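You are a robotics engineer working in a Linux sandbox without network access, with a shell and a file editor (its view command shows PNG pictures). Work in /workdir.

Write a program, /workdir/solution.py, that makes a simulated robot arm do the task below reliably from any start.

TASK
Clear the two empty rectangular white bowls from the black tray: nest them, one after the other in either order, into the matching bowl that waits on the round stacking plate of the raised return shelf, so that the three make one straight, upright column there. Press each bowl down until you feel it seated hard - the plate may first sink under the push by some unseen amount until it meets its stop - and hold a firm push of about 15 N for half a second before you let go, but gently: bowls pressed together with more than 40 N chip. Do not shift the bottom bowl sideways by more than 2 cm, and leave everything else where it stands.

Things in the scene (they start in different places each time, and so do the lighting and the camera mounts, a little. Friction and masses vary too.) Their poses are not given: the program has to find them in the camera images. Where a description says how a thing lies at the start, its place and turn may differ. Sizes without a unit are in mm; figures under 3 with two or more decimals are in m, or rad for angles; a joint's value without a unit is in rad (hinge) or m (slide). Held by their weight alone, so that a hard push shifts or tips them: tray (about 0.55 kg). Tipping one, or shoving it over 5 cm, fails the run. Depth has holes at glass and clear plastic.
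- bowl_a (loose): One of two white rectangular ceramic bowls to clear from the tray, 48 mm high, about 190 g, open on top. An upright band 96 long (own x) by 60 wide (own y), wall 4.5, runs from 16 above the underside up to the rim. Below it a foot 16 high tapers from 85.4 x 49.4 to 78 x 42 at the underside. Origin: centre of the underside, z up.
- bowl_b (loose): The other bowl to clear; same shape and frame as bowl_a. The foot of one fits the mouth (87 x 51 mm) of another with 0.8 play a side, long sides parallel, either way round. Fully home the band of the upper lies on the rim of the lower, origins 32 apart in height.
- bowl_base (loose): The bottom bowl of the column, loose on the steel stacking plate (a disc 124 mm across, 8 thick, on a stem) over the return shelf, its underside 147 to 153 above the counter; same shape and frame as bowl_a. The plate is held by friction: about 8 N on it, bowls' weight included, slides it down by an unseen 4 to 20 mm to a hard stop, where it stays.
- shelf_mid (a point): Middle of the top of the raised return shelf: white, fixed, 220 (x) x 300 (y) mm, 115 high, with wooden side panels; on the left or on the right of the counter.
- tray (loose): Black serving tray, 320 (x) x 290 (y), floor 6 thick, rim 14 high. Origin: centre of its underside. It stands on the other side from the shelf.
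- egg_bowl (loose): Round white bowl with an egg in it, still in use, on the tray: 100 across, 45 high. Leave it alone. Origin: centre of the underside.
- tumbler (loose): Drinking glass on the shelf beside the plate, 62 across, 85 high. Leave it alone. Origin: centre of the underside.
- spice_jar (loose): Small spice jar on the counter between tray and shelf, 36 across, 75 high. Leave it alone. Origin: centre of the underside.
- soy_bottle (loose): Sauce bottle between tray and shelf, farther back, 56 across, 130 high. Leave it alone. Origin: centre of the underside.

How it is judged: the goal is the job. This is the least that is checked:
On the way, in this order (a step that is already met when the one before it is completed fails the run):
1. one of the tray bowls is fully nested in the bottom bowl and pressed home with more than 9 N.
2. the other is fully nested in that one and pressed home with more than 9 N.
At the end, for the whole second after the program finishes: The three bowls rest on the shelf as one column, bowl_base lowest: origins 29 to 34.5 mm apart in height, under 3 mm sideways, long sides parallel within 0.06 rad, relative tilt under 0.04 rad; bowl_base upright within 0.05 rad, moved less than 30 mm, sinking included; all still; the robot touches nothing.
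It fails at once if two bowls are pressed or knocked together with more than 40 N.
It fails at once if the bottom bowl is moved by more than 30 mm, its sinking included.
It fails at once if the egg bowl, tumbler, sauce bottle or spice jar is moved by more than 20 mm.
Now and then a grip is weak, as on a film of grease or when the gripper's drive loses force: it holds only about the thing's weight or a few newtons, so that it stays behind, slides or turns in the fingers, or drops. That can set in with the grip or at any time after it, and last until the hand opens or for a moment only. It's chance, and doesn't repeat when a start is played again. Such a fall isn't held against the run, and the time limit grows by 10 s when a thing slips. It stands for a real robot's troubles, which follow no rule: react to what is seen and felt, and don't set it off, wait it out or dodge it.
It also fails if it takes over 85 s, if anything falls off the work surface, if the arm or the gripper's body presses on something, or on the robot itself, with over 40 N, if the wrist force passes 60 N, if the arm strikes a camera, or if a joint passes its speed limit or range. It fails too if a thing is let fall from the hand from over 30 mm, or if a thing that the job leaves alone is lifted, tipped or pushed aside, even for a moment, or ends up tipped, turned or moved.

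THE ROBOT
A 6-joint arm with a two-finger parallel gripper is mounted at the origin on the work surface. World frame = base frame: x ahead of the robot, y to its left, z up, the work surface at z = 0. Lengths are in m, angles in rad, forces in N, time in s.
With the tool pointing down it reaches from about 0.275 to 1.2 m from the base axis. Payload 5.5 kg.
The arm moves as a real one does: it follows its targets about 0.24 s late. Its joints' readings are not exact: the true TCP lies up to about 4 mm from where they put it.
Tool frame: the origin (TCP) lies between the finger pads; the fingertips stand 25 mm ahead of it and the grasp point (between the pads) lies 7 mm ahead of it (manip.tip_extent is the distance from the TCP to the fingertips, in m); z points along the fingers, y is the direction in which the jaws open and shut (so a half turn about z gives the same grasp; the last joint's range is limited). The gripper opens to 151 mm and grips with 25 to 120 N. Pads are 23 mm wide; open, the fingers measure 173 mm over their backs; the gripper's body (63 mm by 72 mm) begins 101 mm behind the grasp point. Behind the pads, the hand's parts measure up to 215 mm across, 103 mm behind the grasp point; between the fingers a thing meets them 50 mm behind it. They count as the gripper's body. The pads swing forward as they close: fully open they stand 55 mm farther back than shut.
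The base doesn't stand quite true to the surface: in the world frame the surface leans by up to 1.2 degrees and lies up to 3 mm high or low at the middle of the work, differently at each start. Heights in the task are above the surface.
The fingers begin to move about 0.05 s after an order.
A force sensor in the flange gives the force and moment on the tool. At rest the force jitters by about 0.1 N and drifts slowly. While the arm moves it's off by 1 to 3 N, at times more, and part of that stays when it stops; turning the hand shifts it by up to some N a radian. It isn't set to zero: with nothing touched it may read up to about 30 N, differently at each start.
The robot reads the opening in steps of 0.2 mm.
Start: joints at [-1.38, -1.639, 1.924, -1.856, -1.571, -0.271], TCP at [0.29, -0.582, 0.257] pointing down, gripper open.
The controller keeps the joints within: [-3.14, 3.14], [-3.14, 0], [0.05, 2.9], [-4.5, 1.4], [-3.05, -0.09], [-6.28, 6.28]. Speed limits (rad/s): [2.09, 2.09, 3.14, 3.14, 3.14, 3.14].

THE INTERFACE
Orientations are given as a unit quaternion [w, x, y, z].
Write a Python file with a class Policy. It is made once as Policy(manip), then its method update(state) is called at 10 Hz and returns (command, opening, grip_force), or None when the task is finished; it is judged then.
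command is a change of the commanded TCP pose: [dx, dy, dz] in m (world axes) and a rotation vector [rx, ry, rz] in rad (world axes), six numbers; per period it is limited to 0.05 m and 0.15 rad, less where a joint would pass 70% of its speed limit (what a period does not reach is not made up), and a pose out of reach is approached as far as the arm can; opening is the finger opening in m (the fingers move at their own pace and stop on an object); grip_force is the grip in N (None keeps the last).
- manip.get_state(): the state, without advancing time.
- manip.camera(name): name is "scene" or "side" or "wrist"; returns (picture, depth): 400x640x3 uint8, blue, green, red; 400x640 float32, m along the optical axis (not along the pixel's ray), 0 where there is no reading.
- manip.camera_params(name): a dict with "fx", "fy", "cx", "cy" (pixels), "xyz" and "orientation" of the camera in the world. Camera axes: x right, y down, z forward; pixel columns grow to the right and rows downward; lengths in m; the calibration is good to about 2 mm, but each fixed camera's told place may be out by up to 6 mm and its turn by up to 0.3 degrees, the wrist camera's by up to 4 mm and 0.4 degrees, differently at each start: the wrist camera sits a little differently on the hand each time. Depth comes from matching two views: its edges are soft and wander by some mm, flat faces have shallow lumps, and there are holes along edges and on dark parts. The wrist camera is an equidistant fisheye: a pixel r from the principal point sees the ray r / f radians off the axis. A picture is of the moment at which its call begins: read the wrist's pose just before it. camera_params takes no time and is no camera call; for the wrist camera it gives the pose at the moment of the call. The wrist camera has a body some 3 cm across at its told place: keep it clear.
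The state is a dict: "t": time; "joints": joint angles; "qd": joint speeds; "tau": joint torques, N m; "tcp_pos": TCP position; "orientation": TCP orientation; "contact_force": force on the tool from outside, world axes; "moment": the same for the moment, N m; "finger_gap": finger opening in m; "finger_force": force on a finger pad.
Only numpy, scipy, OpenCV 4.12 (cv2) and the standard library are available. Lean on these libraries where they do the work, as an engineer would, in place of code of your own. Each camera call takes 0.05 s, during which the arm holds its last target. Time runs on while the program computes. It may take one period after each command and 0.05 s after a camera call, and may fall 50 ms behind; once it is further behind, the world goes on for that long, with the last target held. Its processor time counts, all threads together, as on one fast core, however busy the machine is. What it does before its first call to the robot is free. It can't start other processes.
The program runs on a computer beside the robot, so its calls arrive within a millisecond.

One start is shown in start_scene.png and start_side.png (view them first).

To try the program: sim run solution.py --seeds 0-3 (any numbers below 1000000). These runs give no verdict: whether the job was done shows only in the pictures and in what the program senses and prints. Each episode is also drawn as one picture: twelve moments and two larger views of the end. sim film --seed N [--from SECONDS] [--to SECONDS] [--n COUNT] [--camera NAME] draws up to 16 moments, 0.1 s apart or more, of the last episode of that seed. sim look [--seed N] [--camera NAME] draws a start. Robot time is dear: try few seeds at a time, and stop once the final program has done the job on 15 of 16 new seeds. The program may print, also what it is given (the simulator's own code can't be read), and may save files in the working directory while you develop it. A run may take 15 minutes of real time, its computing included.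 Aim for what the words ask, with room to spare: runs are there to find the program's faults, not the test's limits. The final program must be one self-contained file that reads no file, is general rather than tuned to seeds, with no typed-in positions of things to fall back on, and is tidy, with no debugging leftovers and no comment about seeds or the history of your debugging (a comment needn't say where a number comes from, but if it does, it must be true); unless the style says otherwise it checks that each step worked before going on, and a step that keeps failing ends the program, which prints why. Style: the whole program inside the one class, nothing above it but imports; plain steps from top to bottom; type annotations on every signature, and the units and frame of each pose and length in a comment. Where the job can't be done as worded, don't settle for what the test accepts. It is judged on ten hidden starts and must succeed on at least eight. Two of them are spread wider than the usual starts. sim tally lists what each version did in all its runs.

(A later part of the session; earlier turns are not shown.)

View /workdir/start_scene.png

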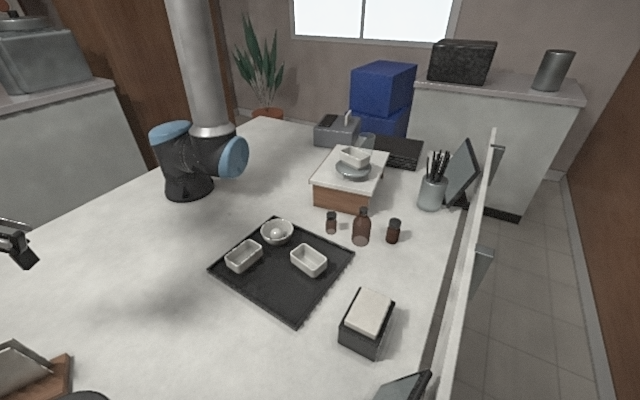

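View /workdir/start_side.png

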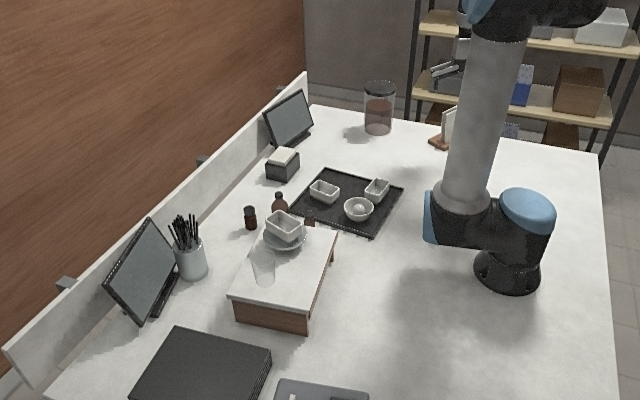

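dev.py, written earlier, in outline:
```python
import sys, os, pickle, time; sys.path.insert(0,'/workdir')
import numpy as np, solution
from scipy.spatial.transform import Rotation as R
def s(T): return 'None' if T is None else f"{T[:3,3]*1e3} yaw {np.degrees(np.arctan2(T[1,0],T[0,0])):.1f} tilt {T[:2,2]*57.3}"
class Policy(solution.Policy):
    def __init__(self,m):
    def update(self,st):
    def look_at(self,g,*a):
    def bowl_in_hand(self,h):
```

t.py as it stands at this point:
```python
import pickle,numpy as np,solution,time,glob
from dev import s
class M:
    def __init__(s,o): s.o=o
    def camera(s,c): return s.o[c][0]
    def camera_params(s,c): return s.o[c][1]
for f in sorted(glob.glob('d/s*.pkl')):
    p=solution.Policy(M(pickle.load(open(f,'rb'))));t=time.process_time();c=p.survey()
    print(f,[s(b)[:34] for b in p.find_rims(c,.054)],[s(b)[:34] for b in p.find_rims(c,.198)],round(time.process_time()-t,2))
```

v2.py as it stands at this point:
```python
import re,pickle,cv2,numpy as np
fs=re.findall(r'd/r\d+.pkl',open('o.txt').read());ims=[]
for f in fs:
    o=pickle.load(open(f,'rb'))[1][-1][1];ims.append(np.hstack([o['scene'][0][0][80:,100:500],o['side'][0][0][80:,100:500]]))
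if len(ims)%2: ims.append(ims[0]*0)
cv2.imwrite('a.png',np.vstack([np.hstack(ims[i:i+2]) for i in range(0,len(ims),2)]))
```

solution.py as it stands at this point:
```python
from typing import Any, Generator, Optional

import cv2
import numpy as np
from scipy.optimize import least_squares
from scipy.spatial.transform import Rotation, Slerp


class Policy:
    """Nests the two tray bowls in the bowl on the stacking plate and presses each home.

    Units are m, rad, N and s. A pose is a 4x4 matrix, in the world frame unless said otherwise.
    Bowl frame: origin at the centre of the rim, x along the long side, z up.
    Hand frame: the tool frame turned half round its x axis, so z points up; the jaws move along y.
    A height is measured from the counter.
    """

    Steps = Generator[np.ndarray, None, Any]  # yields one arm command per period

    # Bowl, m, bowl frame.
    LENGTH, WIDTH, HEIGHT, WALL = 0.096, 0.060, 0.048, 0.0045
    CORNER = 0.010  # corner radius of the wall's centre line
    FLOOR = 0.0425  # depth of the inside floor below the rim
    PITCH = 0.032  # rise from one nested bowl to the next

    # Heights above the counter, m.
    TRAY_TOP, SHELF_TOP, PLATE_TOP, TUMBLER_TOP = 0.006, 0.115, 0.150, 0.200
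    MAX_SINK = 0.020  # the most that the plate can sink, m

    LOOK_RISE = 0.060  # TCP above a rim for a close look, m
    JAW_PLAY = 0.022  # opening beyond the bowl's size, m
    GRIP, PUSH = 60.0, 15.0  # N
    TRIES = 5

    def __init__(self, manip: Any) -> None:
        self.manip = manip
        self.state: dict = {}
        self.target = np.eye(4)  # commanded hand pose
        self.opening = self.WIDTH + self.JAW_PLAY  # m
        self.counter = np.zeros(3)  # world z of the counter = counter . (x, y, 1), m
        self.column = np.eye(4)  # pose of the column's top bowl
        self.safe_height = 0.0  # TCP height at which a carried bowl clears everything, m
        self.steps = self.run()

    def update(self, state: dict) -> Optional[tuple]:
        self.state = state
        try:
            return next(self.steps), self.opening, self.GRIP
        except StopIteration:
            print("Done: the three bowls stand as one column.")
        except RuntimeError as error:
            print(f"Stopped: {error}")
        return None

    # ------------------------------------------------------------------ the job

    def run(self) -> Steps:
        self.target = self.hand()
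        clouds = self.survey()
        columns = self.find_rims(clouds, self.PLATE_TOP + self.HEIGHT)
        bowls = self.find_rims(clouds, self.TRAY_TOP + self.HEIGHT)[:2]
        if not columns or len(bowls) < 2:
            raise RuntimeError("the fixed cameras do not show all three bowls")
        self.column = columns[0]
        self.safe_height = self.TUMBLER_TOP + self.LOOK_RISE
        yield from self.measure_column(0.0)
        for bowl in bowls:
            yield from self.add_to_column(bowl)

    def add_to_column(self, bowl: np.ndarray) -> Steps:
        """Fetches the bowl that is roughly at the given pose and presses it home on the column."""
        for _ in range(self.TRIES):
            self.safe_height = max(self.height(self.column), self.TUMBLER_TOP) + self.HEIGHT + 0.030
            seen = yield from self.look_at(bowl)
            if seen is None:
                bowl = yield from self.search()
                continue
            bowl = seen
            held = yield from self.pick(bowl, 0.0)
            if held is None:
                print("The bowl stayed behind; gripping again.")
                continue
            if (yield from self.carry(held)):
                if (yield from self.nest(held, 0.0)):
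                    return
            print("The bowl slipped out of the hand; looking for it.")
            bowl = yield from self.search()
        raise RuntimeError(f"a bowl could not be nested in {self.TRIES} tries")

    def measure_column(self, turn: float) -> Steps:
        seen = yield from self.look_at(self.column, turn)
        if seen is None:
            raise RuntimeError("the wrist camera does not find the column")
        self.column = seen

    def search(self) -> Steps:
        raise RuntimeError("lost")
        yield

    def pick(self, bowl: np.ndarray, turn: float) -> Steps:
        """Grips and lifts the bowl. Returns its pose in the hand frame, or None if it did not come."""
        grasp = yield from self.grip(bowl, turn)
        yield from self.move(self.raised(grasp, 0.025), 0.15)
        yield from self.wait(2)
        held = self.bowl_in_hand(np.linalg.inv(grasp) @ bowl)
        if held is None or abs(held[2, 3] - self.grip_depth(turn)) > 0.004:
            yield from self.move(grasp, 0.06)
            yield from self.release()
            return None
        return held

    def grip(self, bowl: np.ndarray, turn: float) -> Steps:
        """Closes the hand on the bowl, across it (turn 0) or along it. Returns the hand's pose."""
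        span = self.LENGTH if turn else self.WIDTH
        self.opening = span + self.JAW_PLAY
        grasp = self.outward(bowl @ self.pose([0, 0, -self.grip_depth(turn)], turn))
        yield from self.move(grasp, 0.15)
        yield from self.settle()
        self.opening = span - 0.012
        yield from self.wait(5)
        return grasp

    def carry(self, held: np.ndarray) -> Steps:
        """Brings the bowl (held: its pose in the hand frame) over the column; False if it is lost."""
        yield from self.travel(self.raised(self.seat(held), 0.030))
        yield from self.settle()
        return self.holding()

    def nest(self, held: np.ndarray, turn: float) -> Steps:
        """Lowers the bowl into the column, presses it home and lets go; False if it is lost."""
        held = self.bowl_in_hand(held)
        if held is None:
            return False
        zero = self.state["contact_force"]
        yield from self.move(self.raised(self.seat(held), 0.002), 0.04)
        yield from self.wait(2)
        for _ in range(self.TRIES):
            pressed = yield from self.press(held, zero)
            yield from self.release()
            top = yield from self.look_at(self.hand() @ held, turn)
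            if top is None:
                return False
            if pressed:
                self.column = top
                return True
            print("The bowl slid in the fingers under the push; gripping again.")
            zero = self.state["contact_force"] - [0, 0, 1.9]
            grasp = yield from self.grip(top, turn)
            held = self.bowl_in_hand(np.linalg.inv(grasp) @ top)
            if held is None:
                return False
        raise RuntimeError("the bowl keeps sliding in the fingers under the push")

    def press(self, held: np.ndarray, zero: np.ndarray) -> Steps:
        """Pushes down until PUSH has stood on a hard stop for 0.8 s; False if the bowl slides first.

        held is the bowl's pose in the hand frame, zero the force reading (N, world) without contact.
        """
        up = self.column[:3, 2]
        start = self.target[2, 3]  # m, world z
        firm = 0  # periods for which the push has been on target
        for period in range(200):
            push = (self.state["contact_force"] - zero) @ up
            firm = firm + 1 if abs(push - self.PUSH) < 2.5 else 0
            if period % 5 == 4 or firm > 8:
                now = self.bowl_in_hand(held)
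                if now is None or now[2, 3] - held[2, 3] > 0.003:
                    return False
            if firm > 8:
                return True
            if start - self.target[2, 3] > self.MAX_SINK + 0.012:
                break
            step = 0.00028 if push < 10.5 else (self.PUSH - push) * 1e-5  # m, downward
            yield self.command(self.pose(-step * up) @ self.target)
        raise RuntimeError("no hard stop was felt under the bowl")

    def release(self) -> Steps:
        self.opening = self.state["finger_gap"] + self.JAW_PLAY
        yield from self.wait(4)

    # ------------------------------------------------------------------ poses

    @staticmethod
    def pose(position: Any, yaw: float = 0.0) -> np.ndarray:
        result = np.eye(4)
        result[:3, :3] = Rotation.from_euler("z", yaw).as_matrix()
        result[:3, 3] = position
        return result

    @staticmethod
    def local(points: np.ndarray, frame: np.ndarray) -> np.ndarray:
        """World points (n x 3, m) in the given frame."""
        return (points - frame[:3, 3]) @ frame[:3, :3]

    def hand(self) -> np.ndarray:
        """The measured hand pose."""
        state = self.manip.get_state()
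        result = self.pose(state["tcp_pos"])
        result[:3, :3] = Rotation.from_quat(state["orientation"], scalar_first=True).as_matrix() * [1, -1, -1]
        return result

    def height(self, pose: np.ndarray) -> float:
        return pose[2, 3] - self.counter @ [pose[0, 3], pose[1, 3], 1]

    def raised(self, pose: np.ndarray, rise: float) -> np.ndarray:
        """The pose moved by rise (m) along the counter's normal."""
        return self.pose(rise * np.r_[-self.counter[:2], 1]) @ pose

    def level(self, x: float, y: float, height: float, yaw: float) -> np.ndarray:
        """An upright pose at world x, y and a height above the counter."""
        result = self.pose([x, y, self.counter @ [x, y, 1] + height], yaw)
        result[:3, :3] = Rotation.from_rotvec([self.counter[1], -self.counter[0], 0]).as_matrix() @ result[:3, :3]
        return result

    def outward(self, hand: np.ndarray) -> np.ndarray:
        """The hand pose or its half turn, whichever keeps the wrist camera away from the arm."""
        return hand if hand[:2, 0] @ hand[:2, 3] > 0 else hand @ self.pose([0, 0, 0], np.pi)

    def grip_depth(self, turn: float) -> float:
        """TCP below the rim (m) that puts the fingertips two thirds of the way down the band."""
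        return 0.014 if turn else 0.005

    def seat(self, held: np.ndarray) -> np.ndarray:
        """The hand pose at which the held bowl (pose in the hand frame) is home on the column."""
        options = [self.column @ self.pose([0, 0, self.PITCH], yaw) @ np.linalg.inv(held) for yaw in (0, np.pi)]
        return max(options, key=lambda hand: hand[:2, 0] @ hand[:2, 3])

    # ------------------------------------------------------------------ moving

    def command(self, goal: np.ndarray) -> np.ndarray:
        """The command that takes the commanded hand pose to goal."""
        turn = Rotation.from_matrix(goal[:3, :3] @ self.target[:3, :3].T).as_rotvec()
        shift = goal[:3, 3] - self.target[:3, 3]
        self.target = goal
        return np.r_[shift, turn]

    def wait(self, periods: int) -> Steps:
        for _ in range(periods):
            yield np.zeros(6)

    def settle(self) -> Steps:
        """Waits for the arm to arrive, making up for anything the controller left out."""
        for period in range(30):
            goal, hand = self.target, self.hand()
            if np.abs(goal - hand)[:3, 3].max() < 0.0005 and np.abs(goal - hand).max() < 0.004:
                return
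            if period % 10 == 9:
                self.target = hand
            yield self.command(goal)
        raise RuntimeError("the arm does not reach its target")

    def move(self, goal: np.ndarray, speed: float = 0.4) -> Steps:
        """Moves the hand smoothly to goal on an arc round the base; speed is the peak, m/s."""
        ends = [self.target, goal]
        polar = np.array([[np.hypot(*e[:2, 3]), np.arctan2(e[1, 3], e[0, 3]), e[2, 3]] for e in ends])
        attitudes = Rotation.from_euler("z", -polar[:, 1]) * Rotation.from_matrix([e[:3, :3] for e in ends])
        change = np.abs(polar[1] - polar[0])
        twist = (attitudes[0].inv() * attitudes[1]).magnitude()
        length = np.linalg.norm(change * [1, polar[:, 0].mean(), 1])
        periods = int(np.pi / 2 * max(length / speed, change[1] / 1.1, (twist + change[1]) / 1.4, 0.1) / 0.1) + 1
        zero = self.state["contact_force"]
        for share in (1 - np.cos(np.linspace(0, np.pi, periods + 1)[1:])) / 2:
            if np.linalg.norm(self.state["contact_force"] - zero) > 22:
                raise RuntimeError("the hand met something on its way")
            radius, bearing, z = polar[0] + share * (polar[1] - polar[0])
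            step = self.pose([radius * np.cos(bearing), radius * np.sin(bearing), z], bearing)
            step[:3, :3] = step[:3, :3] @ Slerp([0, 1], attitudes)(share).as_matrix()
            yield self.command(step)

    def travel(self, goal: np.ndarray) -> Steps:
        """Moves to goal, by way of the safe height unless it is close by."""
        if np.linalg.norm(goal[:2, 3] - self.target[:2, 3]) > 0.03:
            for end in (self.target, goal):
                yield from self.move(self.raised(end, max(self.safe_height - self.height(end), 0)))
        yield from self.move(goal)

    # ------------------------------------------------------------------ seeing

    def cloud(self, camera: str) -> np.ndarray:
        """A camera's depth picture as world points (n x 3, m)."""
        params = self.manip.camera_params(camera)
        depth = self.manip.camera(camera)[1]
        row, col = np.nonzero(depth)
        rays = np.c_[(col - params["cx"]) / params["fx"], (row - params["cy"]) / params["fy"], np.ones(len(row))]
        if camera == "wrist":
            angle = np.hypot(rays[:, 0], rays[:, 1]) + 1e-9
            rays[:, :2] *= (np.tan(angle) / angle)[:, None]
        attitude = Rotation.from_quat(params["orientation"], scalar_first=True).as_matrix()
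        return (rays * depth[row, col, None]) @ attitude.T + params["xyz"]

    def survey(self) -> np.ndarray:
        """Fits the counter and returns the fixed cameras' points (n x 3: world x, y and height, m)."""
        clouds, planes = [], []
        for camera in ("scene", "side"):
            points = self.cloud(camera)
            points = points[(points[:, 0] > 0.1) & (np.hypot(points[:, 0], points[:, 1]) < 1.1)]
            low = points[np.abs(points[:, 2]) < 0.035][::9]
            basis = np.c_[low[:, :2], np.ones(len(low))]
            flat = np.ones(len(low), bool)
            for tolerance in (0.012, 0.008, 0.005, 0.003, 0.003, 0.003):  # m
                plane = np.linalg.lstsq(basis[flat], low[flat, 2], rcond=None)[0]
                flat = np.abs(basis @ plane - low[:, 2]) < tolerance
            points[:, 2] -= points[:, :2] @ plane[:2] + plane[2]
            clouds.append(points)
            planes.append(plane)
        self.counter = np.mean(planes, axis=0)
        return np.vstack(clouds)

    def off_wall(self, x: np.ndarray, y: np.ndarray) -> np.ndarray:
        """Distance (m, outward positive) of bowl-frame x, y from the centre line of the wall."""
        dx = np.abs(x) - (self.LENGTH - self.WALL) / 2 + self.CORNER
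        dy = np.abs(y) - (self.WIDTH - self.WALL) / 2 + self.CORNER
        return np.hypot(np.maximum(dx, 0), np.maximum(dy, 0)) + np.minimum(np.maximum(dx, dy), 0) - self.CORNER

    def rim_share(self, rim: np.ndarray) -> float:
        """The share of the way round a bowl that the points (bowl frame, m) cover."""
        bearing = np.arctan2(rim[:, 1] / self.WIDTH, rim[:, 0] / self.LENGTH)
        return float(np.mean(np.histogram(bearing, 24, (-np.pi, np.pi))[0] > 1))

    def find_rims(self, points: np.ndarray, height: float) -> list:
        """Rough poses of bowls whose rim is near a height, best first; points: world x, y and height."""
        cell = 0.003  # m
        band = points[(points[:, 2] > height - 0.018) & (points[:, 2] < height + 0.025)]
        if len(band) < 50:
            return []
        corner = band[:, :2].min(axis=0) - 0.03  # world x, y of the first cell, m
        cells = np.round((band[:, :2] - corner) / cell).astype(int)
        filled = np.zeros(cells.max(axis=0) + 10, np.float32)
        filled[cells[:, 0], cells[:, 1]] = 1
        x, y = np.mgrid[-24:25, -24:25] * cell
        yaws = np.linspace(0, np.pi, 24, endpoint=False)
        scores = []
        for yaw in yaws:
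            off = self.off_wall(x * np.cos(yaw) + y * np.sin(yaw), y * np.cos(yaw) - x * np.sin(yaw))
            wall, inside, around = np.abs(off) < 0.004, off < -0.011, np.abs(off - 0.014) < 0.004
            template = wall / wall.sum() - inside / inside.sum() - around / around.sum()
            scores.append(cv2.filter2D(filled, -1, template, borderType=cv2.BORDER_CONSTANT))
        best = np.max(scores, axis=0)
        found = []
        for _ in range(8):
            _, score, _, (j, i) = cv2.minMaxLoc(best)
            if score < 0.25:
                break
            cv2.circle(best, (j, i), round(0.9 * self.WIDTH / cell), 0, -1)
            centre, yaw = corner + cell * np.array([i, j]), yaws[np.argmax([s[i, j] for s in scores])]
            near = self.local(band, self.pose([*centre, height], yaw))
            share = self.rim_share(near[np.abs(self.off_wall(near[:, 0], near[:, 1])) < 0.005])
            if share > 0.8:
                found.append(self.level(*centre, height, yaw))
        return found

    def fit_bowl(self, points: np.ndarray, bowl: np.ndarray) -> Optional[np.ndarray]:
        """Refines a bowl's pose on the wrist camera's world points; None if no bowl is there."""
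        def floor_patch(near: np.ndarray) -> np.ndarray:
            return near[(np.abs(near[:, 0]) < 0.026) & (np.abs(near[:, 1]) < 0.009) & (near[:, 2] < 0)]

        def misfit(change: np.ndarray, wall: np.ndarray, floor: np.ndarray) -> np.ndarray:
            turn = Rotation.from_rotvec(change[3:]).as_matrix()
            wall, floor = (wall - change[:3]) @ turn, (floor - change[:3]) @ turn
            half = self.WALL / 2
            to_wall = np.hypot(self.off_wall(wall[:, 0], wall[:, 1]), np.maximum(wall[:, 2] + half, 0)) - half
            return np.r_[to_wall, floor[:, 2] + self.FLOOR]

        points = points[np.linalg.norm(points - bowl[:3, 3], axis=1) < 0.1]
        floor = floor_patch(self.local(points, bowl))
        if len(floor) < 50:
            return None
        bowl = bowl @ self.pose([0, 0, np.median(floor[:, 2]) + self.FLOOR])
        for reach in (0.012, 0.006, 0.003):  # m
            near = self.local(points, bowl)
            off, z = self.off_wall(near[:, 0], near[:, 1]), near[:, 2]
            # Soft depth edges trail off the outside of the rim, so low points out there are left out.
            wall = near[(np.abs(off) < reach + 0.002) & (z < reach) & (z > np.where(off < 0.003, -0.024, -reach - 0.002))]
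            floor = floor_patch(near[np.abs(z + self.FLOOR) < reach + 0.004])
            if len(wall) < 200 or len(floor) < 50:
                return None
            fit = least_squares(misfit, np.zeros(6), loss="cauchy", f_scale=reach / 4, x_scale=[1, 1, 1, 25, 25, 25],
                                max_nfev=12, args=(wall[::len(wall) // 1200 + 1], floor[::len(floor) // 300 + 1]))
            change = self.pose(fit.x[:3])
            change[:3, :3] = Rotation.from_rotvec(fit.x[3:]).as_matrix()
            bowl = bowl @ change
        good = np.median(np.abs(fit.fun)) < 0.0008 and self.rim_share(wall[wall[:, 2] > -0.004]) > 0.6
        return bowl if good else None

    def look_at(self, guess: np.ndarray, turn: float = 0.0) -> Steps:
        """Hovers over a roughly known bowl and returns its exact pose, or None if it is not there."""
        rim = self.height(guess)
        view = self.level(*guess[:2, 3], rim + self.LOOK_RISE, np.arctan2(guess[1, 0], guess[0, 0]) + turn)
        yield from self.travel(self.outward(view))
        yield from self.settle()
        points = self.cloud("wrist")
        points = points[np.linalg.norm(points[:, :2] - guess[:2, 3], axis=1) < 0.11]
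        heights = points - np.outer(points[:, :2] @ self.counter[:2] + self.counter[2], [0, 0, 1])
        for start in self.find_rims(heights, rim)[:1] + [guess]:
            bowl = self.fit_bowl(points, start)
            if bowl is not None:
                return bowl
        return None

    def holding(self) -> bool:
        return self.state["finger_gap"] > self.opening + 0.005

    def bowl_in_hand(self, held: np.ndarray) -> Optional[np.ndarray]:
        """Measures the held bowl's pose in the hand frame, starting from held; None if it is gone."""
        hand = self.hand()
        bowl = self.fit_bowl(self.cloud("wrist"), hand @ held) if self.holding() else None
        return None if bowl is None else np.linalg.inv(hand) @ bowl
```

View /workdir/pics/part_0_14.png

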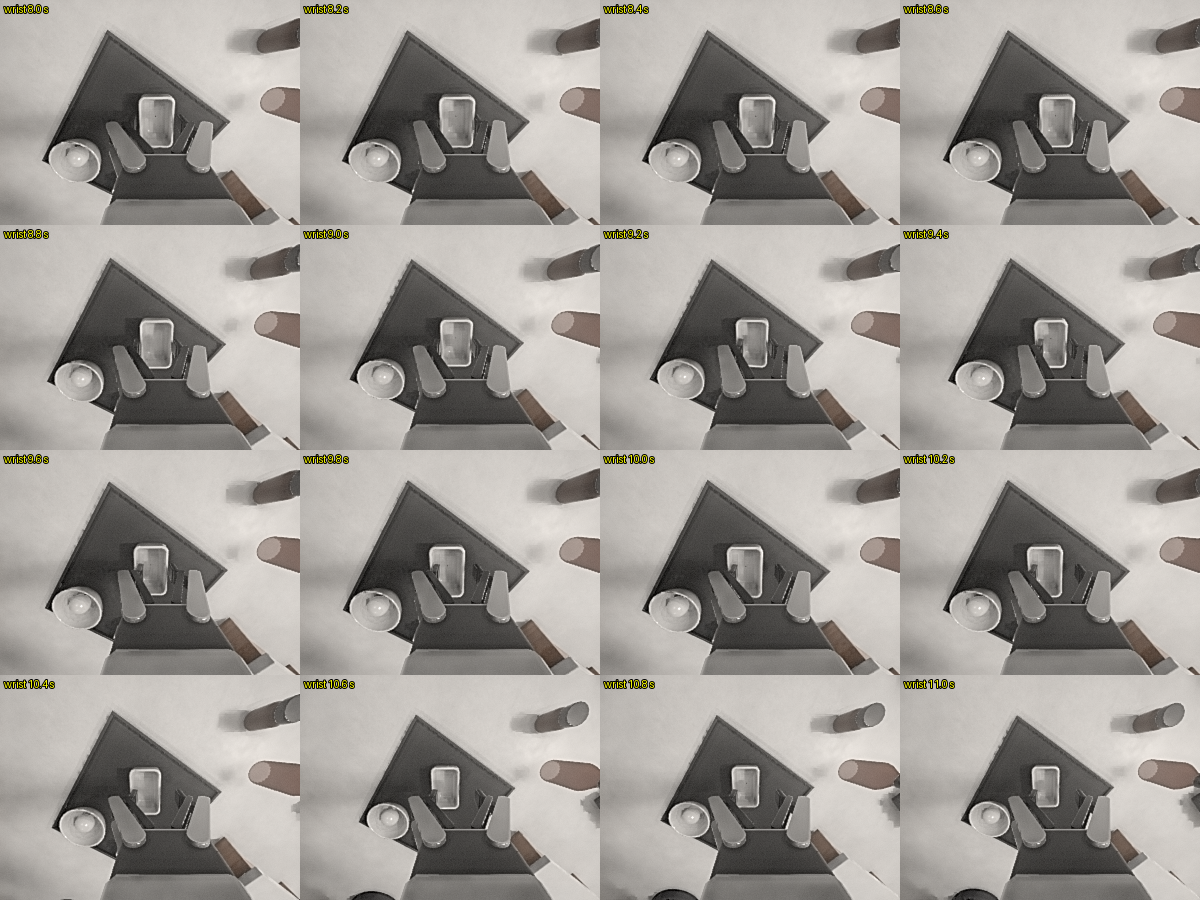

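```bash
cd /workdir; cat > edit.py <<'E'
s=open('solution.py').read()
def between(a,b,new):
    global s
    i=s.index(a); j=s.index(b,i) if b else len(s); s=s[:i]+new+s[j:]
def rep(a,b):
    global s
    assert s.count(a)==1,a; s=s.replace(a,b)
between("    LOOK_RISE =","    def update",'''    LOOK_RISE = 0.060  # TCP above a rim for a close look, m
    JAW_PLAY = 0.022  # opening beyond the bowl's size, m
    SQUEEZE = 0.007  # opening ordered below the bowl's size, m
    GRIP, PUSH, WEIGHT = 60.0, 15.0, 1.9  # grip, seating push and a bowl's weight, N
    TRIES = 5

    def __init__(self, manip: Any) -> None:
        self.manip = manip
        self.state: dict = {}
        self.target = np.eye(4)  # commanded hand pose
        self.opening = self.WIDTH + self.JAW_PLAY  # m
        self.counter = np.zeros(3)  # world z of the counter = counter . (x, y, 1), m
        self.scene = np.zeros((0, 3))  # the fixed cameras' points: world x, y and height, m
        self.view = np.zeros((0, 3))  # world points of the last close look, m
        self.column = np.eye(4)  # pose of the topmost bowl that is home
        self.column_turn = 0.0  # yaw of the hand in the column's frame, for looking and for nesting
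        self.sink_left = self.MAX_SINK  # how far the plate may still sink, m
        self.steps = self.run()

''')
between("    def run(","    # ------------------------------------------------------------------ poses",'''    def run(self) -> Steps:
        self.target = self.hand()
        self.survey()
        columns = self.find_rims(self.scene, self.PLATE_TOP + self.HEIGHT)
        bowls = self.find_rims(self.scene, self.TRAY_TOP + self.HEIGHT)
        if not columns or not bowls:
            raise RuntimeError("the fixed cameras do not show the bottom bowl and a bowl to clear")
        self.column = columns[0]
        self.column = yield from self.look_at_column(0.0)
        yield from self.add_to_column(bowls[0])
        yield from self.add_to_column(bowls[:2][-1])

    def add_to_column(self, bowl: np.ndarray) -> Steps:
        """Gets one more bowl pressed home on the column; bowl is the rough pose of a loose one."""
        top = self.column
        for _ in range(self.TRIES):
            pressed = False
            if self.is_nested(top):
                print("The bowl is in the column but has not been pressed home; gripping it again.")
                pressed = yield from self.press_again(top)
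            elif top[2, 3] > self.column[2, 3] + 0.005:
                print("The bowl sits crooked on the column; taking it off.")
                held = yield from self.pick(top, self.column_turn)
                if held is not None:
                    yield from self.put_down(held, bowl)
            else:
                self.column = top
                bowl, held = yield from self.fetch(bowl)
                pressed = yield from self.nest(held, bowl)
            top = yield from self.look_at_column(self.PITCH)
            if pressed and self.is_nested(top):
                self.column, self.sink_left = top, 0.0
                return
        raise RuntimeError(f"a bowl could not be pressed home in {self.TRIES} tries")

    def fetch(self, guess: np.ndarray) -> Steps:
        """Picks up a loose bowl. Returns the pose where it stood and its pose in the hand frame."""
        for _ in range(self.TRIES):
            bowl = yield from self.look_at(guess)
            if bowl is None:
                print("The bowl is not where it was; searching for it.")
                bowl = yield from self.search(guess)
            turn = self.choose_turn(bowl)
            if bool(turn) != bool(self.column_turn):
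                # The wrist camera's mounting error cancels only if it sees the column as the hand will stand there.
                self.column_turn = self.quarter_turn(self.column) if turn else 0.0
                self.column = yield from self.look_at_column(0.0)
            held = yield from self.pick(bowl, turn)
            if held is not None:
                return bowl, held
            guess = bowl
        raise RuntimeError(f"a bowl could not be picked up in {self.TRIES} tries")

    def search(self, last: np.ndarray) -> Steps:
        """Looks with all cameras for an upright loose bowl last seen at the given pose; returns its pose."""
        for x, y in ((last[:2, 3] + self.column[:2, 3]) / 2, last[:2, 3]):
            yield from self.travel(self.level(x, y, self.safe_height() + 0.05, np.arctan2(y, x)))
            yield from self.settle()
            self.survey()
            points = np.vstack([self.scene, self.over_counter(self.cloud("wrist"))])
            for support in (self.TRAY_TOP, self.SHELF_TOP):
                for guess in self.find_rims(points, support + self.HEIGHT)[:2]:
                    bowl = yield from self.look_at(guess)
                    if bowl is not None:
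                        return bowl
        raise RuntimeError("no upright loose bowl is to be seen; it may have fallen over")

    def pick(self, bowl: np.ndarray, turn: float) -> Steps:
        """Grips the bowl and lifts it clear. Returns its pose in the hand frame, or None if the grip failed."""
        held = yield from self.grip(bowl, turn)
        if not self.grip_is_firm():
            print("The grip is weak; opening to grip again.")
            yield from self.release()
            return None
        yield from self.move(self.raised(self.target, 0.018), 0.15)
        yield from self.wait(2)
        lifted = self.bowl_in_hand(held)
        if lifted is not None and abs(lifted[2, 3] - held[2, 3]) < 0.003:
            yield from self.move(self.at_safe_height(self.target), while_firm=True)
            if self.grip_is_firm():
                return lifted
        print("The bowl is slipping; setting it down.")
        yield from self.put_down(held, bowl)
        return None

    def grip(self, bowl: np.ndarray, turn: float) -> Steps:
        """Closes the hand on the bowl, across it (turn 0) or along it. Returns its nominal pose in the hand frame."""
        grasp = self.grasp(bowl, turn)
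        self.opening = self.span(turn) + self.JAW_PLAY
        if turn:
            yield from self.travel(self.raised(grasp, self.LOOK_RISE))
        yield from self.travel(grasp, 0.15)
        yield from self.settle()
        self.opening = self.span(turn) - self.SQUEEZE
        yield from self.wait(5)
        return np.linalg.inv(grasp) @ bowl

    def put_down(self, held: np.ndarray, place: np.ndarray) -> Steps:
        """Sets the bowl (held: its pose in the hand frame) down at a pose if it is still there, and opens."""
        for rise, speed in ((0.012, 0.4), (0.001, 0.03)):  # m, m/s
            yield from self.settle()
            held = self.bowl_in_hand(held)
            if held is None:
                break
            yield from self.travel(self.raised(place @ np.linalg.inv(held), rise), speed)
        yield from self.settle()
        if held is None and self.holding() and self.target[2, 3] > place[2, 3] + 0.025:
            raise RuntimeError("the bowl hangs in the fingers in a pose that cannot be measured")
        yield from self.release()

    def nest(self, held: np.ndarray, origin: np.ndarray) -> Steps:
        """Carries the bowl to the column, presses it home and lets go; True if the push was made.

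        held is its pose in the hand frame; if it will not go in it is put back at the pose origin.
        """
        yield from self.move(self.at_safe_height(self.seat(held)))
        for _ in range(2):
            yield from self.settle()
            held = self.bowl_in_hand(held)
            if held is None:
                print("The bowl has dropped out of the hand.")
                yield from self.release()
                return False
            yield from self.move(self.raised(self.seat(held), 0.022), 0.1)
            yield from self.settle()
            zero = yield from self.resting_force()
            if (yield from self.insert(held, zero)):
                return (yield from self.press(held, zero))
            yield from self.move(self.raised(self.seat(held), 0.035), 0.1)
        print("The bowl does not go in; putting it back to measure the column again.")
        yield from self.put_down(held, origin)
        return False

    def insert(self, held: np.ndarray, zero: np.ndarray) -> Steps:
        """Lowers the foot into the column to just short of home; False if it meets something or is lost.

        held is the bowl's pose in the hand frame, zero the force reading (N, world) without contact.
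        """
        for rise in np.linspace(0.022, 0.002, 30):  # m above home
            if self.push(zero) > 4.5 or not self.holding():
                yield self.command(self.raised(self.hand(), 0.002))
                return False
            yield self.command(self.raised(self.seat(held), rise))
        return True

    def press(self, held: np.ndarray, zero: np.ndarray) -> Steps:
        """Pushes until PUSH has stood on a hard stop for 0.8 s, then lets go; False if the bowl slides first.

        held is the bowl's pose in the hand frame, zero the force reading (N, world) without contact.
        """
        lowest = self.target[2, 3] - self.sink_left - 0.012  # world z, m
        steady = 0  # periods for which the push has been on target
        for period in range(200):
            push = self.push(zero)
            steady = steady + 1 if abs(push - self.PUSH) < 1.8 else 0
            if period % 5 == 4 or steady > 8:
                now = self.bowl_in_hand(held)
                slid = now is None or now[2, 3] - held[2, 3] > 0.003
                if slid or steady > 8:
                    yield from self.release()
                    return not slid
            if self.target[2, 3] < lowest:
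                break
            step = 0.00028 if push < 10.5 else (self.PUSH - push) * 1e-5  # m, downward
            yield self.command(self.raised(self.target, -step))
        raise RuntimeError("no hard stop was felt under the bowl")

    def press_again(self, top: np.ndarray) -> Steps:
        """Grips the bowl that lies nested at the pose top and presses it home; True if the push was made."""
        zero = yield from self.resting_force()
        held = yield from self.grip(top, self.column_turn)
        held = self.bowl_in_hand(held)
        if held is None:
            yield from self.release()
            return False
        return (yield from self.press(held, zero - [0, 0, self.WEIGHT]))

    def release(self) -> Steps:
        self.opening += self.SQUEEZE + self.JAW_PLAY
        yield from self.wait(4)

    # ------------------------------------------------------------------ feeling

    def holding(self) -> bool:
        return self.state["finger_gap"] > self.opening + 0.002

    def grip_is_firm(self) -> bool:
        return self.holding() and self.state["finger_force"] > 0.75 * self.GRIP

    def resting_force(self) -> Steps:
        """Returns the force reading (N, world) averaged over a short rest."""
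        readings = []
        for _ in range(3):
            yield from self.wait(1)
            readings.append(self.state["contact_force"])
        return np.mean(readings, axis=0)

    def push(self, zero: np.ndarray) -> float:
        """The force (N) down the column, given the reading (N, world) without contact."""
        return (self.state["contact_force"] - zero) @ self.column[:3, 2]

''')
between("    def outward(","    # ------------------------------------------------------------------ moving",'''    def over_counter(self, points: np.ndarray) -> np.ndarray:
        """World points (n x 3, m) as world x, y and height."""
        return points - np.outer(points[:, :2] @ self.counter[:2] + self.counter[2], [0, 0, 1])

    def safe_height(self) -> float:
        """The TCP height (m) at which a carried bowl clears everything."""
        return max(self.height(self.column), self.TUMBLER_TOP) + self.HEIGHT + 0.030

    def at_safe_height(self, hand: np.ndarray) -> np.ndarray:
        return self.raised(hand, max(self.safe_height() - self.height(hand), 0))

    def quarter_turn(self, bowl: np.ndarray) -> float:
        """The quarter turn from the bowl's x axis that keeps the wrist camera away from the arm."""
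        return np.copysign(np.pi / 2, bowl[:2, 1] @ bowl[:2, 3])

    def span(self, turn: float) -> float:
        """The bowl's size (m) between the jaws when the hand is turned by turn in the bowl's frame."""
        return self.LENGTH if turn else self.WIDTH

    def grasp(self, bowl: np.ndarray, turn: float) -> np.ndarray:
        """The hand pose that puts the fingertips two thirds of the way down the bowl's band."""
        tips_ahead = 0.008 if turn else 0.017  # of the TCP at that opening, m
        return bowl @ self.pose([0, 0, tips_ahead - 0.022], turn)

    def seat(self, held: np.ndarray) -> np.ndarray:
        """The hand pose at which the held bowl (pose in the hand frame) is home on the column."""
        heading = (self.column @ self.pose([0, 0, 0], self.column_turn))[:3, 0]
        options = [self.column @ self.pose([0, 0, self.PITCH], yaw) @ np.linalg.inv(held) for yaw in (0, np.pi)]
        return max(options, key=lambda hand: hand[:3, 0] @ heading)

    def is_nested(self, bowl: np.ndarray) -> bool:
        """Whether a bowl at this pose lies straight and fully down in the column's top bowl."""
        relative = np.linalg.inv(self.column) @ bowl
        return (-self.sink_left - 0.0025 < relative[2, 3] - self.PITCH < 0.0025
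                and np.hypot(*relative[:2, 3]) < 0.008  # the column slides a little to meet the foot
                and np.hypot(*relative[:2, 2]) < 0.03 and abs(relative[1, 0]) < 0.08)

''')
rep('''    def move(self, goal: np.ndarray, speed: float = 0.4) -> Steps:
        """Moves the hand smoothly to goal on an arc round the base; speed is the peak, m/s."""
''','''    def move(self, goal: np.ndarray, speed: float = 0.47, while_firm: bool = False) -> Steps:
        """Moves the hand smoothly to goal on an arc round the base; speed is the peak, m/s.

        With while_firm it breaks off as soon as the grip weakens.
        """
''')
rep('''                raise RuntimeError("the hand met something on its way")
''','''                yield self.command(self.raised(self.hand(), 0.005))
                raise RuntimeError("the hand met something on its way")
            if while_firm and not self.grip_is_firm():
                return
''')
between("    def travel(","    # ------------------------------------------------------------------ seeing",'''    def travel(self, goal: np.ndarray, speed: float = 0.47) -> Steps:
        """Moves to goal, by way of the safe height unless it is close by; speed (m/s) is for the last leg."""
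        if np.linalg.norm(goal[:2, 3] - self.target[:2, 3]) > 0.04:
            yield from self.move(self.at_safe_height(self.target))
            yield from self.move(self.at_safe_height(goal))
        yield from self.move(goal, speed)

''')
rep('''    def survey(self) -> np.ndarray:
        """Fits the counter and returns the fixed cameras' points (n x 3: world x, y and height, m)."""''','''    def survey(self) -> None:
        """Fits the counter's plane and stores what the fixed cameras see above it."""''')
rep('''        self.counter = np.mean(planes, axis=0)
        return np.vstack(clouds)''','''        self.counter, self.scene = np.mean(planes, axis=0), np.vstack(clouds)''')
rep('''        band = points[(points[:, 2] > height - 0.018) & (points[:, 2] < height + 0.025)]
''','''        band = points[(points[:, 2] > height - 0.018) & (points[:, 2] < height + 0.025)]
        higher = points[(points[:, 2] > height + 0.025) & (points[:, 2] < height + 0.075)]
''')
between("            near = self.local(band,","        return found",'''            if centre @ [np.cos(yaw), np.sin(yaw)] < 0:
                yaw += np.pi  # x points away from the base, and so will the wrist camera
            rim, cover = (self.local(part, self.pose([*centre, height], yaw)) for part in (band, higher))
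            rim = rim[np.abs(self.off_wall(rim[:, 0], rim[:, 1])) < 0.005]
            open_on_top = np.sum(self.off_wall(cover[:, 0], cover[:, 1]) < 0) < 0.3 * len(rim)
            if self.rim_share(rim) > 0.7 and open_on_top:
                found.append(self.level(*centre, height, yaw))
''')
rep("bowl[:3, 3], axis=1) < 0.1]","bowl[:3, 3], axis=1) < 0.12]")
rep("for reach in (0.012, 0.006, 0.003)","for reach in (0.012, 0.009, 0.005, 0.003)")
between("    def look_at(","    def bowl_in_hand",'''    def look_at(self, guess: np.ndarray, turn: float = 0.0) -> Steps:
        """Hovers over a roughly known bowl and returns its exact pose, or None if it is not there."""
        rim = self.height(guess)
        beside = self.scene[np.linalg.norm(self.scene[:, :2] - guess[:2, 3], axis=1) < 0.1, 2]
        hover = max(rim + self.LOOK_RISE, beside[beside < self.TUMBLER_TOP].max(initial=0) + 0.035)  # m
        yield from self.travel(self.level(*guess[:2, 3], hover, np.arctan2(guess[1, 0], guess[0, 0]) + turn))
        yield from self.settle()
        points = self.cloud("wrist")
        self.view = points[np.linalg.norm(points[:, :2] - guess[:2, 3], axis=1) < 0.12]
        for start in self.find_rims(self.over_counter(self.view), rim)[:1] + [guess]:
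            bowl = self.fit_bowl(self.view, start)
            if bowl is not None:
                return bowl if bowl[:3, 0] @ guess[:3, 0] > 0 else bowl @ self.pose([0, 0, 0], np.pi)
        return None

    def look_at_column(self, rise: float) -> Steps:
        """Returns the pose of the bowl on top of the column, which may be up to rise (m) above the last one."""
        guess = self.raised(self.column, rise)
        if rise and np.linalg.norm(guess[:2, 3] - self.target[:2, 3]) < 0.04:
            yield from self.move(self.raised(self.target, 0.04))
        top = yield from self.look_at(guess, self.column_turn)
        if top is None:
            raise RuntimeError("the wrist camera finds no upright bowl on the stacking plate")
        return top

    def choose_turn(self, bowl: np.ndarray) -> float:
        """The hand's yaw in the bowl's frame that leaves room for the fingers, judged from the last close look."""
        others = self.view[self.local(self.view, self.hand())[:, 2] < -0.028]  # without the hand itself
        for turn in (0.0, self.quarter_turn(bowl)):
            x, y, z = self.local(others, bowl @ self.pose([0, 0, 0], turn)).T  # m, from the rim's centre
            out = np.abs(y) - self.span(turn) / 2
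            at_fingers = (np.abs(x) < 0.017) & (out > 0.010) & (out < 0.026) & (z > -0.020)
            at_links = (np.abs(x) < 0.030) & (out < 0.055) & (z > 0.020)
            if np.sum(at_fingers | at_links) < 40:
                return turn
        raise RuntimeError("there is no room for the fingers beside the bowl")

''')
rep('''        guess = self.raised(self.column, rise)
        if rise and np.linalg.norm(guess[:2, 3] - self.target[:2, 3]) < 0.04:
            yield from self.move(self.raised(self.target, 0.04))
        top = yield from self.look_at(guess, self.column_turn)
''','''        top = yield from self.look_at(self.raised(self.column, rise), self.column_turn)
''')
open('solution.py','w').write(s)
E
python3 edit.py
cat >> dev.py <<'E'
    def insert(self,held,zero):
        n=len(self.tr); r=yield from super().insert(held,zero)
        t=np.array(self.tr[n-1:]);f=t[:,4:7]-zero
        print(f"{self.state['t']:.1f} insert {r} fz max {f[:,2].max():.1f}"); return r
    def choose_turn(self,bowl):
        o=self.view[self.local(self.view,self.hand())[:,2]<-.028];c=[]
        for turn in(0,np.pi/2):
            x,y,z=self.local(o,bowl@self.pose([0,0,0],turn)).T;out=abs(y)-self.span(turn)/2
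            m=(abs(x)<.017)&(out>.01)&(z>-.02);c.append((int((m&(out<.026)).sum()),int(((abs(x)<.03)&(out<.055)&(z>.02)).sum()),int(np.sort(out[m])[40]*1e3) if m.sum()>40 else None))
        print('   crowd',c);return super().choose_turn(bowl)
E
cat > t.py <<'E'
import pickle,numpy as np,solution,time,glob,re
from dev import s
class M:
    def __init__(s,o): s.o=o
    def camera(s,c): return s.o[c][0]
    def camera_params(s,c): return s.o[c][1]
def go(f,o,hs):
    p=solution.Policy(M(o));p.survey()
    print(f,*[[s(b)[:20] for b in p.find_rims(p.scene,h)] for h in hs])
for f in sorted(glob.glob('d/s*.pkl')): go(f,pickle.load(open(f,'rb')),(.054,.198,.163))
for f in re.findall(r'd/r\d+.pkl',open('o.txt').read()): go(f,pickle.load(open(f,'rb'))[1][-1][1],(.054,.163))
E
python3 t.py; sim run dev.py --seeds 22-25 | grep -v drawn
```

```text
d/s0.pkl ['[ 499.7 -134.    58.', '[ 382.7 -236.    57.'] ['[505.1 276.3 207.7] '] []
d/s1.pkl ['[500.2 241.6  52.5] ', '[500.2 379.6  52.6] '] ['[ 640.  -229.4  193.'] []
d/s2.pkl ['[ 395.2 -372.9   46.', '[ 500.2 -354.9   47.'] ['[598.1 321.  203.4] '] []
d/s3.pkl ['[362.4 369.2  51.7] ', '[362.4 243.2  51.4] '] ['[ 493.  -398.5  196.'] []
d/s4.pkl ['[ 477.6 -226.2   59.', '[ 495.6 -103.2   58.'] ['[493.1 290.7 201.9] '] ['[490.1 291.8 167. ] ']
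d/s5.pkl ['[373.8 376.1  60.7] ', '[478.8 325.1  59.6] '] ['[ 589.1 -364.5  191.'] []
d/r2153239.pkl ['[419.9  60.2  55.2] '] ['[ 526.5 -314.3  167.']
d/r2153156.pkl ['[433.2 -83.3  49.4] ', '[265.2  81.7  51.9] '] []
d/r2153131.pkl ['[414.3 167.5  55. ] '] []
d/r2153138.pkl ['[ 525.5 -405.8   52.', '[ 435.5 -294.8   53.'] []
d/r2153321.pkl ['[469.2  95.2  50.4] '] []
d/r2153377.pkl ['[512.  250.4  59.3] '] ['[ 559.  -158.   164.']
d/r2153383.pkl ['[376.8 263.3  53.1] ', '[622.8 -42.7  60.5] '] []
d/r2153454.pkl ['[ 542.6 -237.7   58.'] []
seed 22: ran (56.34 s, 0.34 s of it while the program computed)
  peaks (forces smoothed over 0.04 s; joint_speed as a share of its limit): {'wrist_N': 17.26, 'joint_speed': 0.34}
  printed:
    3.2 look [501.2 -95.5 192.2] yaw 16.4 tilt [-0.   0.5] | d [ 5.1 -3.7 -5.7]
    6.4 look [447.7 226.6  49.3] yaw 101.8 tilt [0.2 0.1] | d [ 7.2 -4.3 -4. ]
       crowd [(28, 39, 30), (0, 6, 34)]
    11.2 look [500.6 -95.8 192.3] yaw 16.3 tilt [0.4 0.4] | d [-0.6 -0.4  0.1]
    16.0 held [-0.4 -0.4 13.4] yaw 90.1 tilt [-0.   0.3] gap 94.8 ff 74
    19.0 held [-0.3 -0.3 13.3] yaw 90.1 tilt [0.1 0.3] gap 94.8 ff 74
    23.6 insert True fz max 0.6
    31.6 press True travel 16.4 peak 16.8 last 2.3..15.3 lat 4.0 dur 8.0
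    32.6 look [500.9 -96.  212.1] yaw 16.4 tilt [0.5 0.4] | d [ -0.   -0.3 -12.2]
    35.6 look [462.2 112.6  50. ] yaw 9.2 tilt [0.1 0.5] | d [ 3.7 -4.3 -3.5]
       crowd [(0, 17, None), (0, 0, None)]
    38.2 look [501.6 -95.9 212.1] yaw 16.2 tilt [0.3 0.3] | d [0.6 0.1 0.1]
    43.5 held [-0.7 -0.3  4.4] yaw 0.0 tilt [0.1 0.1] gap 58.5 ff 64
    46.1 held [-0.5 -0.4  4.4] yaw -0.1 tilt [ 0.  -0.2] gap 58.5 ff 64
    50.3 insert True fz max 0.5
    53.9 press True travel 4.5 peak 18.5 last 1.6..15.3 lat 5.0 dur 3.6
    54.8 look [502.  -96.  244.2] yaw 16.3 tilt [0.3 0.3] | d [ 0.  -0.2  0. ]
    Done: the three bowls stand as one column.
    d/r2156239.pkl
seed 23: ran (58.73 s, 0.33 s of it while the program computed)
  peaks (forces smoothed over 0.04 s; joint_speed as a share of its limit): {'wrist_N': 17.13, 'joint_speed': 0.37}
  printed:
    4.8 look [485.  300.  198.1] yaw 73.6 tilt [-0.3  0.8] | d [ 7.  -1.5 -0.1]
    9.9 look [ 599.4 -353.5   61.9] yaw -103.8 tilt [-0.1  0.6] | d [ 5.  -5.5  0.8]
       crowd [(13, 16, 52), (2, 1, None)]
    12.0 held [ 0.2 -0.3  4.5] yaw -0.5 tilt [-0.   0.1] gap 58.1 ff 65
    16.8 held [ 0.1 -0.3  4.5] yaw -0.6 tilt [ 0.1 -0. ] gap 58.1 ff 65
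    21.0 insert True fz max 0.4
    29.5 press True travel 17.4 peak 17.6 last 2.0..15.5 lat 4.8 dur 8.4
    30.4 look [485.5 300.2 217. ] yaw 74.0 tilt [-0.7  0.8] | d [  0.6  -0.2 -13.1]
    34.3 look [ 471.9 -374.7   61.6] yaw 12.4 tilt [-0.3  0.9] | d [ 3.6 -5.8  0.8]
       crowd [(43, 29, 25), (0, 0, None)]
    39.2 look [485.  299.6 217.1] yaw 73.3 tilt [-0.   0.5] | d [-0.5 -0.5  0.1]
    44.6 held [-0.2 -0.3 13.4] yaw 89.6 tilt [0.2 0.2] gap 94.6 ff 74
    48.4 held [-0.3 -0.3 13.3] yaw 89.6 tilt [0.2 0.1] gap 94.6 ff 74
    52.7 insert True fz max 0.6
    56.3 press True travel 4.5 peak 18.0 last 1.2..15.6 lat 3.9 dur 3.6
    57.2 look [485.1 299.9 249.1] yaw 72.8 tilt [-0.2  0.6] | d [ 0.2 -0.   0.1]
    Done: the three bowls stand as one column.
    d/r2156144.pkl
seed 24: ran (72.3 s, 0.4 s of it while the program computed)
  peaks (forces smoothed over 0.04 s; joint_speed as a share of its limit): {'wrist_N': 18.05, 'joint_speed': 0.4}
  printed:
    2.6 look [ 461.2 -256.9  190.4] yaw 2.8 tilt [-1.  -1.2] | d [ 7.2  1.1 -2.6]
    6.8 look [450.  272.3  55.2] yaw -12.5 tilt [-1.  -1.1] | d [ 5.8  8.7 -0.6]
       crowd [(46, 28, 24), (1, 0, None)]
    10.1 look [ 460.6 -265.   190.2] yaw 3.3 tilt [-0.8 -0.5] | d [-0.6 -8.1 -0.2]
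    16.3 held [ 1.1  3.4 13.3] yaw -90.3 tilt [ 0.1 -0.4] gap 94.8 ff 74
    20.9 held [ 1.1  3.4 13.3] yaw -90.3 tilt [ 0.  -0.5] gap 94.8 ff 74
    25.3 insert True fz max 0.4
    32.1 press True travel 13.0 peak 18.6 last 1.2..15.2 lat 4.7 dur 6.8
    33.0 look [ 460.6 -265.9  213.8] yaw 3.4 tilt [-0.8 -0.8] | d [ 0.4 -0.5 -8.5]
    38.4 look [555.6 163.7  54.4] yaw 99.9 tilt [-0.7 -1. ] | d [-2.7  2.1 -1.5]
       crowd [(0, 16, 72), (4, 3, None)]
    41.9 look [ 460.8 -257.7  213.8] yaw 3.7 tilt [-0.8 -1.1] | d [0.2 8.2 0. ]
    47.6 WEAK=True ff=7.9 at [555.8 163.8  49.6]
    The grip is weak; opening to grip again.
    48.9 look [552.2 163.2  54.3] yaw 100.1 tilt [-0.5 -1. ] | d [-3.3 -0.6 -0. ]
       crowd [(55, 39, 19), (1, 2, None)]
    54.0 look [ 460.8 -265.8  213.8] yaw 3.7 tilt [-0.7 -0.4] | d [ 0.1 -8.1 -0. ]
    58.6 WEAK=False ff=74.9 at [553.1 163.4  40.9]
    59.0 held [ 7.7  3.5 13.4] yaw 90.0 tilt [-0.6 -0. ] gap 94.8 ff 75
    62.4 held [ 7.7  3.4 13.3] yaw 90.1 tilt [-0.3  0. ] gap 94.8 ff 74
    66.7 insert True fz max 0.6
    69.9 press True travel 4.5 peak 16.8 last 1.9..15.5 lat 3.6 dur 3.2
    70.8 look [ 461.  -267.   245.7] yaw 3.3 tilt [-0.8 -1. ] | d [ 0.6 -0.8 -0.1]
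    Done: the three bowls stand as one column.
    d/r2156210.pkl
seed 25: ran (84.98 s, 0.43 s of it while the program computed)
  peaks (forces smoothed over 0.04 s; joint_speed as a share of its limit): {'wrist_N': 17.84, 'joint_speed': 0.46}
  printed:
    4.7 look [438.9 275.9 201.1] yaw 17.3 tilt [ 0.6 -0.1] | d [ 5.8 -0.1  2.7]
    8.2 look [ 362.4 -278.5   59. ] yaw -28.2 tilt [0.7 0.5] | d [ 3.9 -0.2  0.7]
       crowd [(25, 26, 31), (0, 0, None)]
    10.3 held [-0.1  3.1  4.2] yaw -0.1 tilt [ 0.1 -0.2] gap 58.3 ff 64
    13.7 held [0.  3.  4.1] yaw 0.2 tilt [ 0.1 -0.1] gap 58.3 ff 64
    17.9 insert True fz max 0.3
    27.7 press True travel 22.6 peak 16.7 last 1.4..16.5 lat 3.9 dur 9.8
    28.6 look [439.6 276.4 215.1] yaw 17.2 tilt [0.5 0. ] | d [  0.2   0.4 -18. ]
    31.8 look [ 403.3 -190.4   58. ] yaw -27.3 tilt [0.5 0.2] | d [ 5.9 -2.2  0.8]
       crowd [(28, 28, None), (0, 0, 35)]
    35.8 look [437.1 272.6 215.1] yaw 17.0 tilt [1.2 0.4] | d [-2.5 -3.9  0. ]
    40.6 held [ 0.7  3.  13.1] yaw -90.1 tilt [-2.3 -0.4] gap 94.6 ff 74
    43.7 held [ 0.7  2.9 13.2] yaw -90.1 tilt [-2.1 -0.4] gap 94.6 ff 74
    46.6 insert False fz max 10.9
    47.4 held [ 0.7  3.  13.1] yaw -90.0 tilt [-2.1 -0.6] gap 94.6 ff 74
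    49.9 insert False fz max 10.7
    The bowl does not go in; putting it back to measure the column again.
    50.7 held [ 0.7  2.9 13.1] yaw -90.1 tilt [-2.1 -0.6] gap 94.6 ff 74
    54.2 held [ 0.8  3.  13.1] yaw -90.0 tilt [-1.7 -0.6] gap 94.6 ff 74
    58.7 look [437.  272.3 215.1] yaw 17.1 tilt [1.1 0.1] | d [ -0.6  -0.4 -32. ]
    62.9 look [ 405.1 -193.9   57.9] yaw -27.6 tilt [0.4 0.1] | d [ 1.8 -3.4 -0.1]
       crowd [(0, 7, None), (0, 0, 32)]
    65.9 look [439.5 276.4 215.2] yaw 17.1 tilt [ 0.6 -0. ] | d [2.5 4.1 0. ]
    71.8 held [0.  3.1 4.1] yaw 0.0 tilt [0.1 0.2] gap 58.3 ff 64
    74.9 held [0.1 3.2 4.1] yaw -0.0 tilt [0.3 0.3] gap 58.3 ff 64
    79.2 insert True fz max 0.5
    82.6 press True travel 4.5 peak 17.5 last 2.4..15.7 lat 3.6 dur 3.4
    83.5 look [440.3 276.9 247.2] yaw 17.6 tilt [0.8 0.2] | d [0.3 0.4 0.1]
    Done: the three bowls stand as one column.
    d/r2156531.pkl
4 run
```

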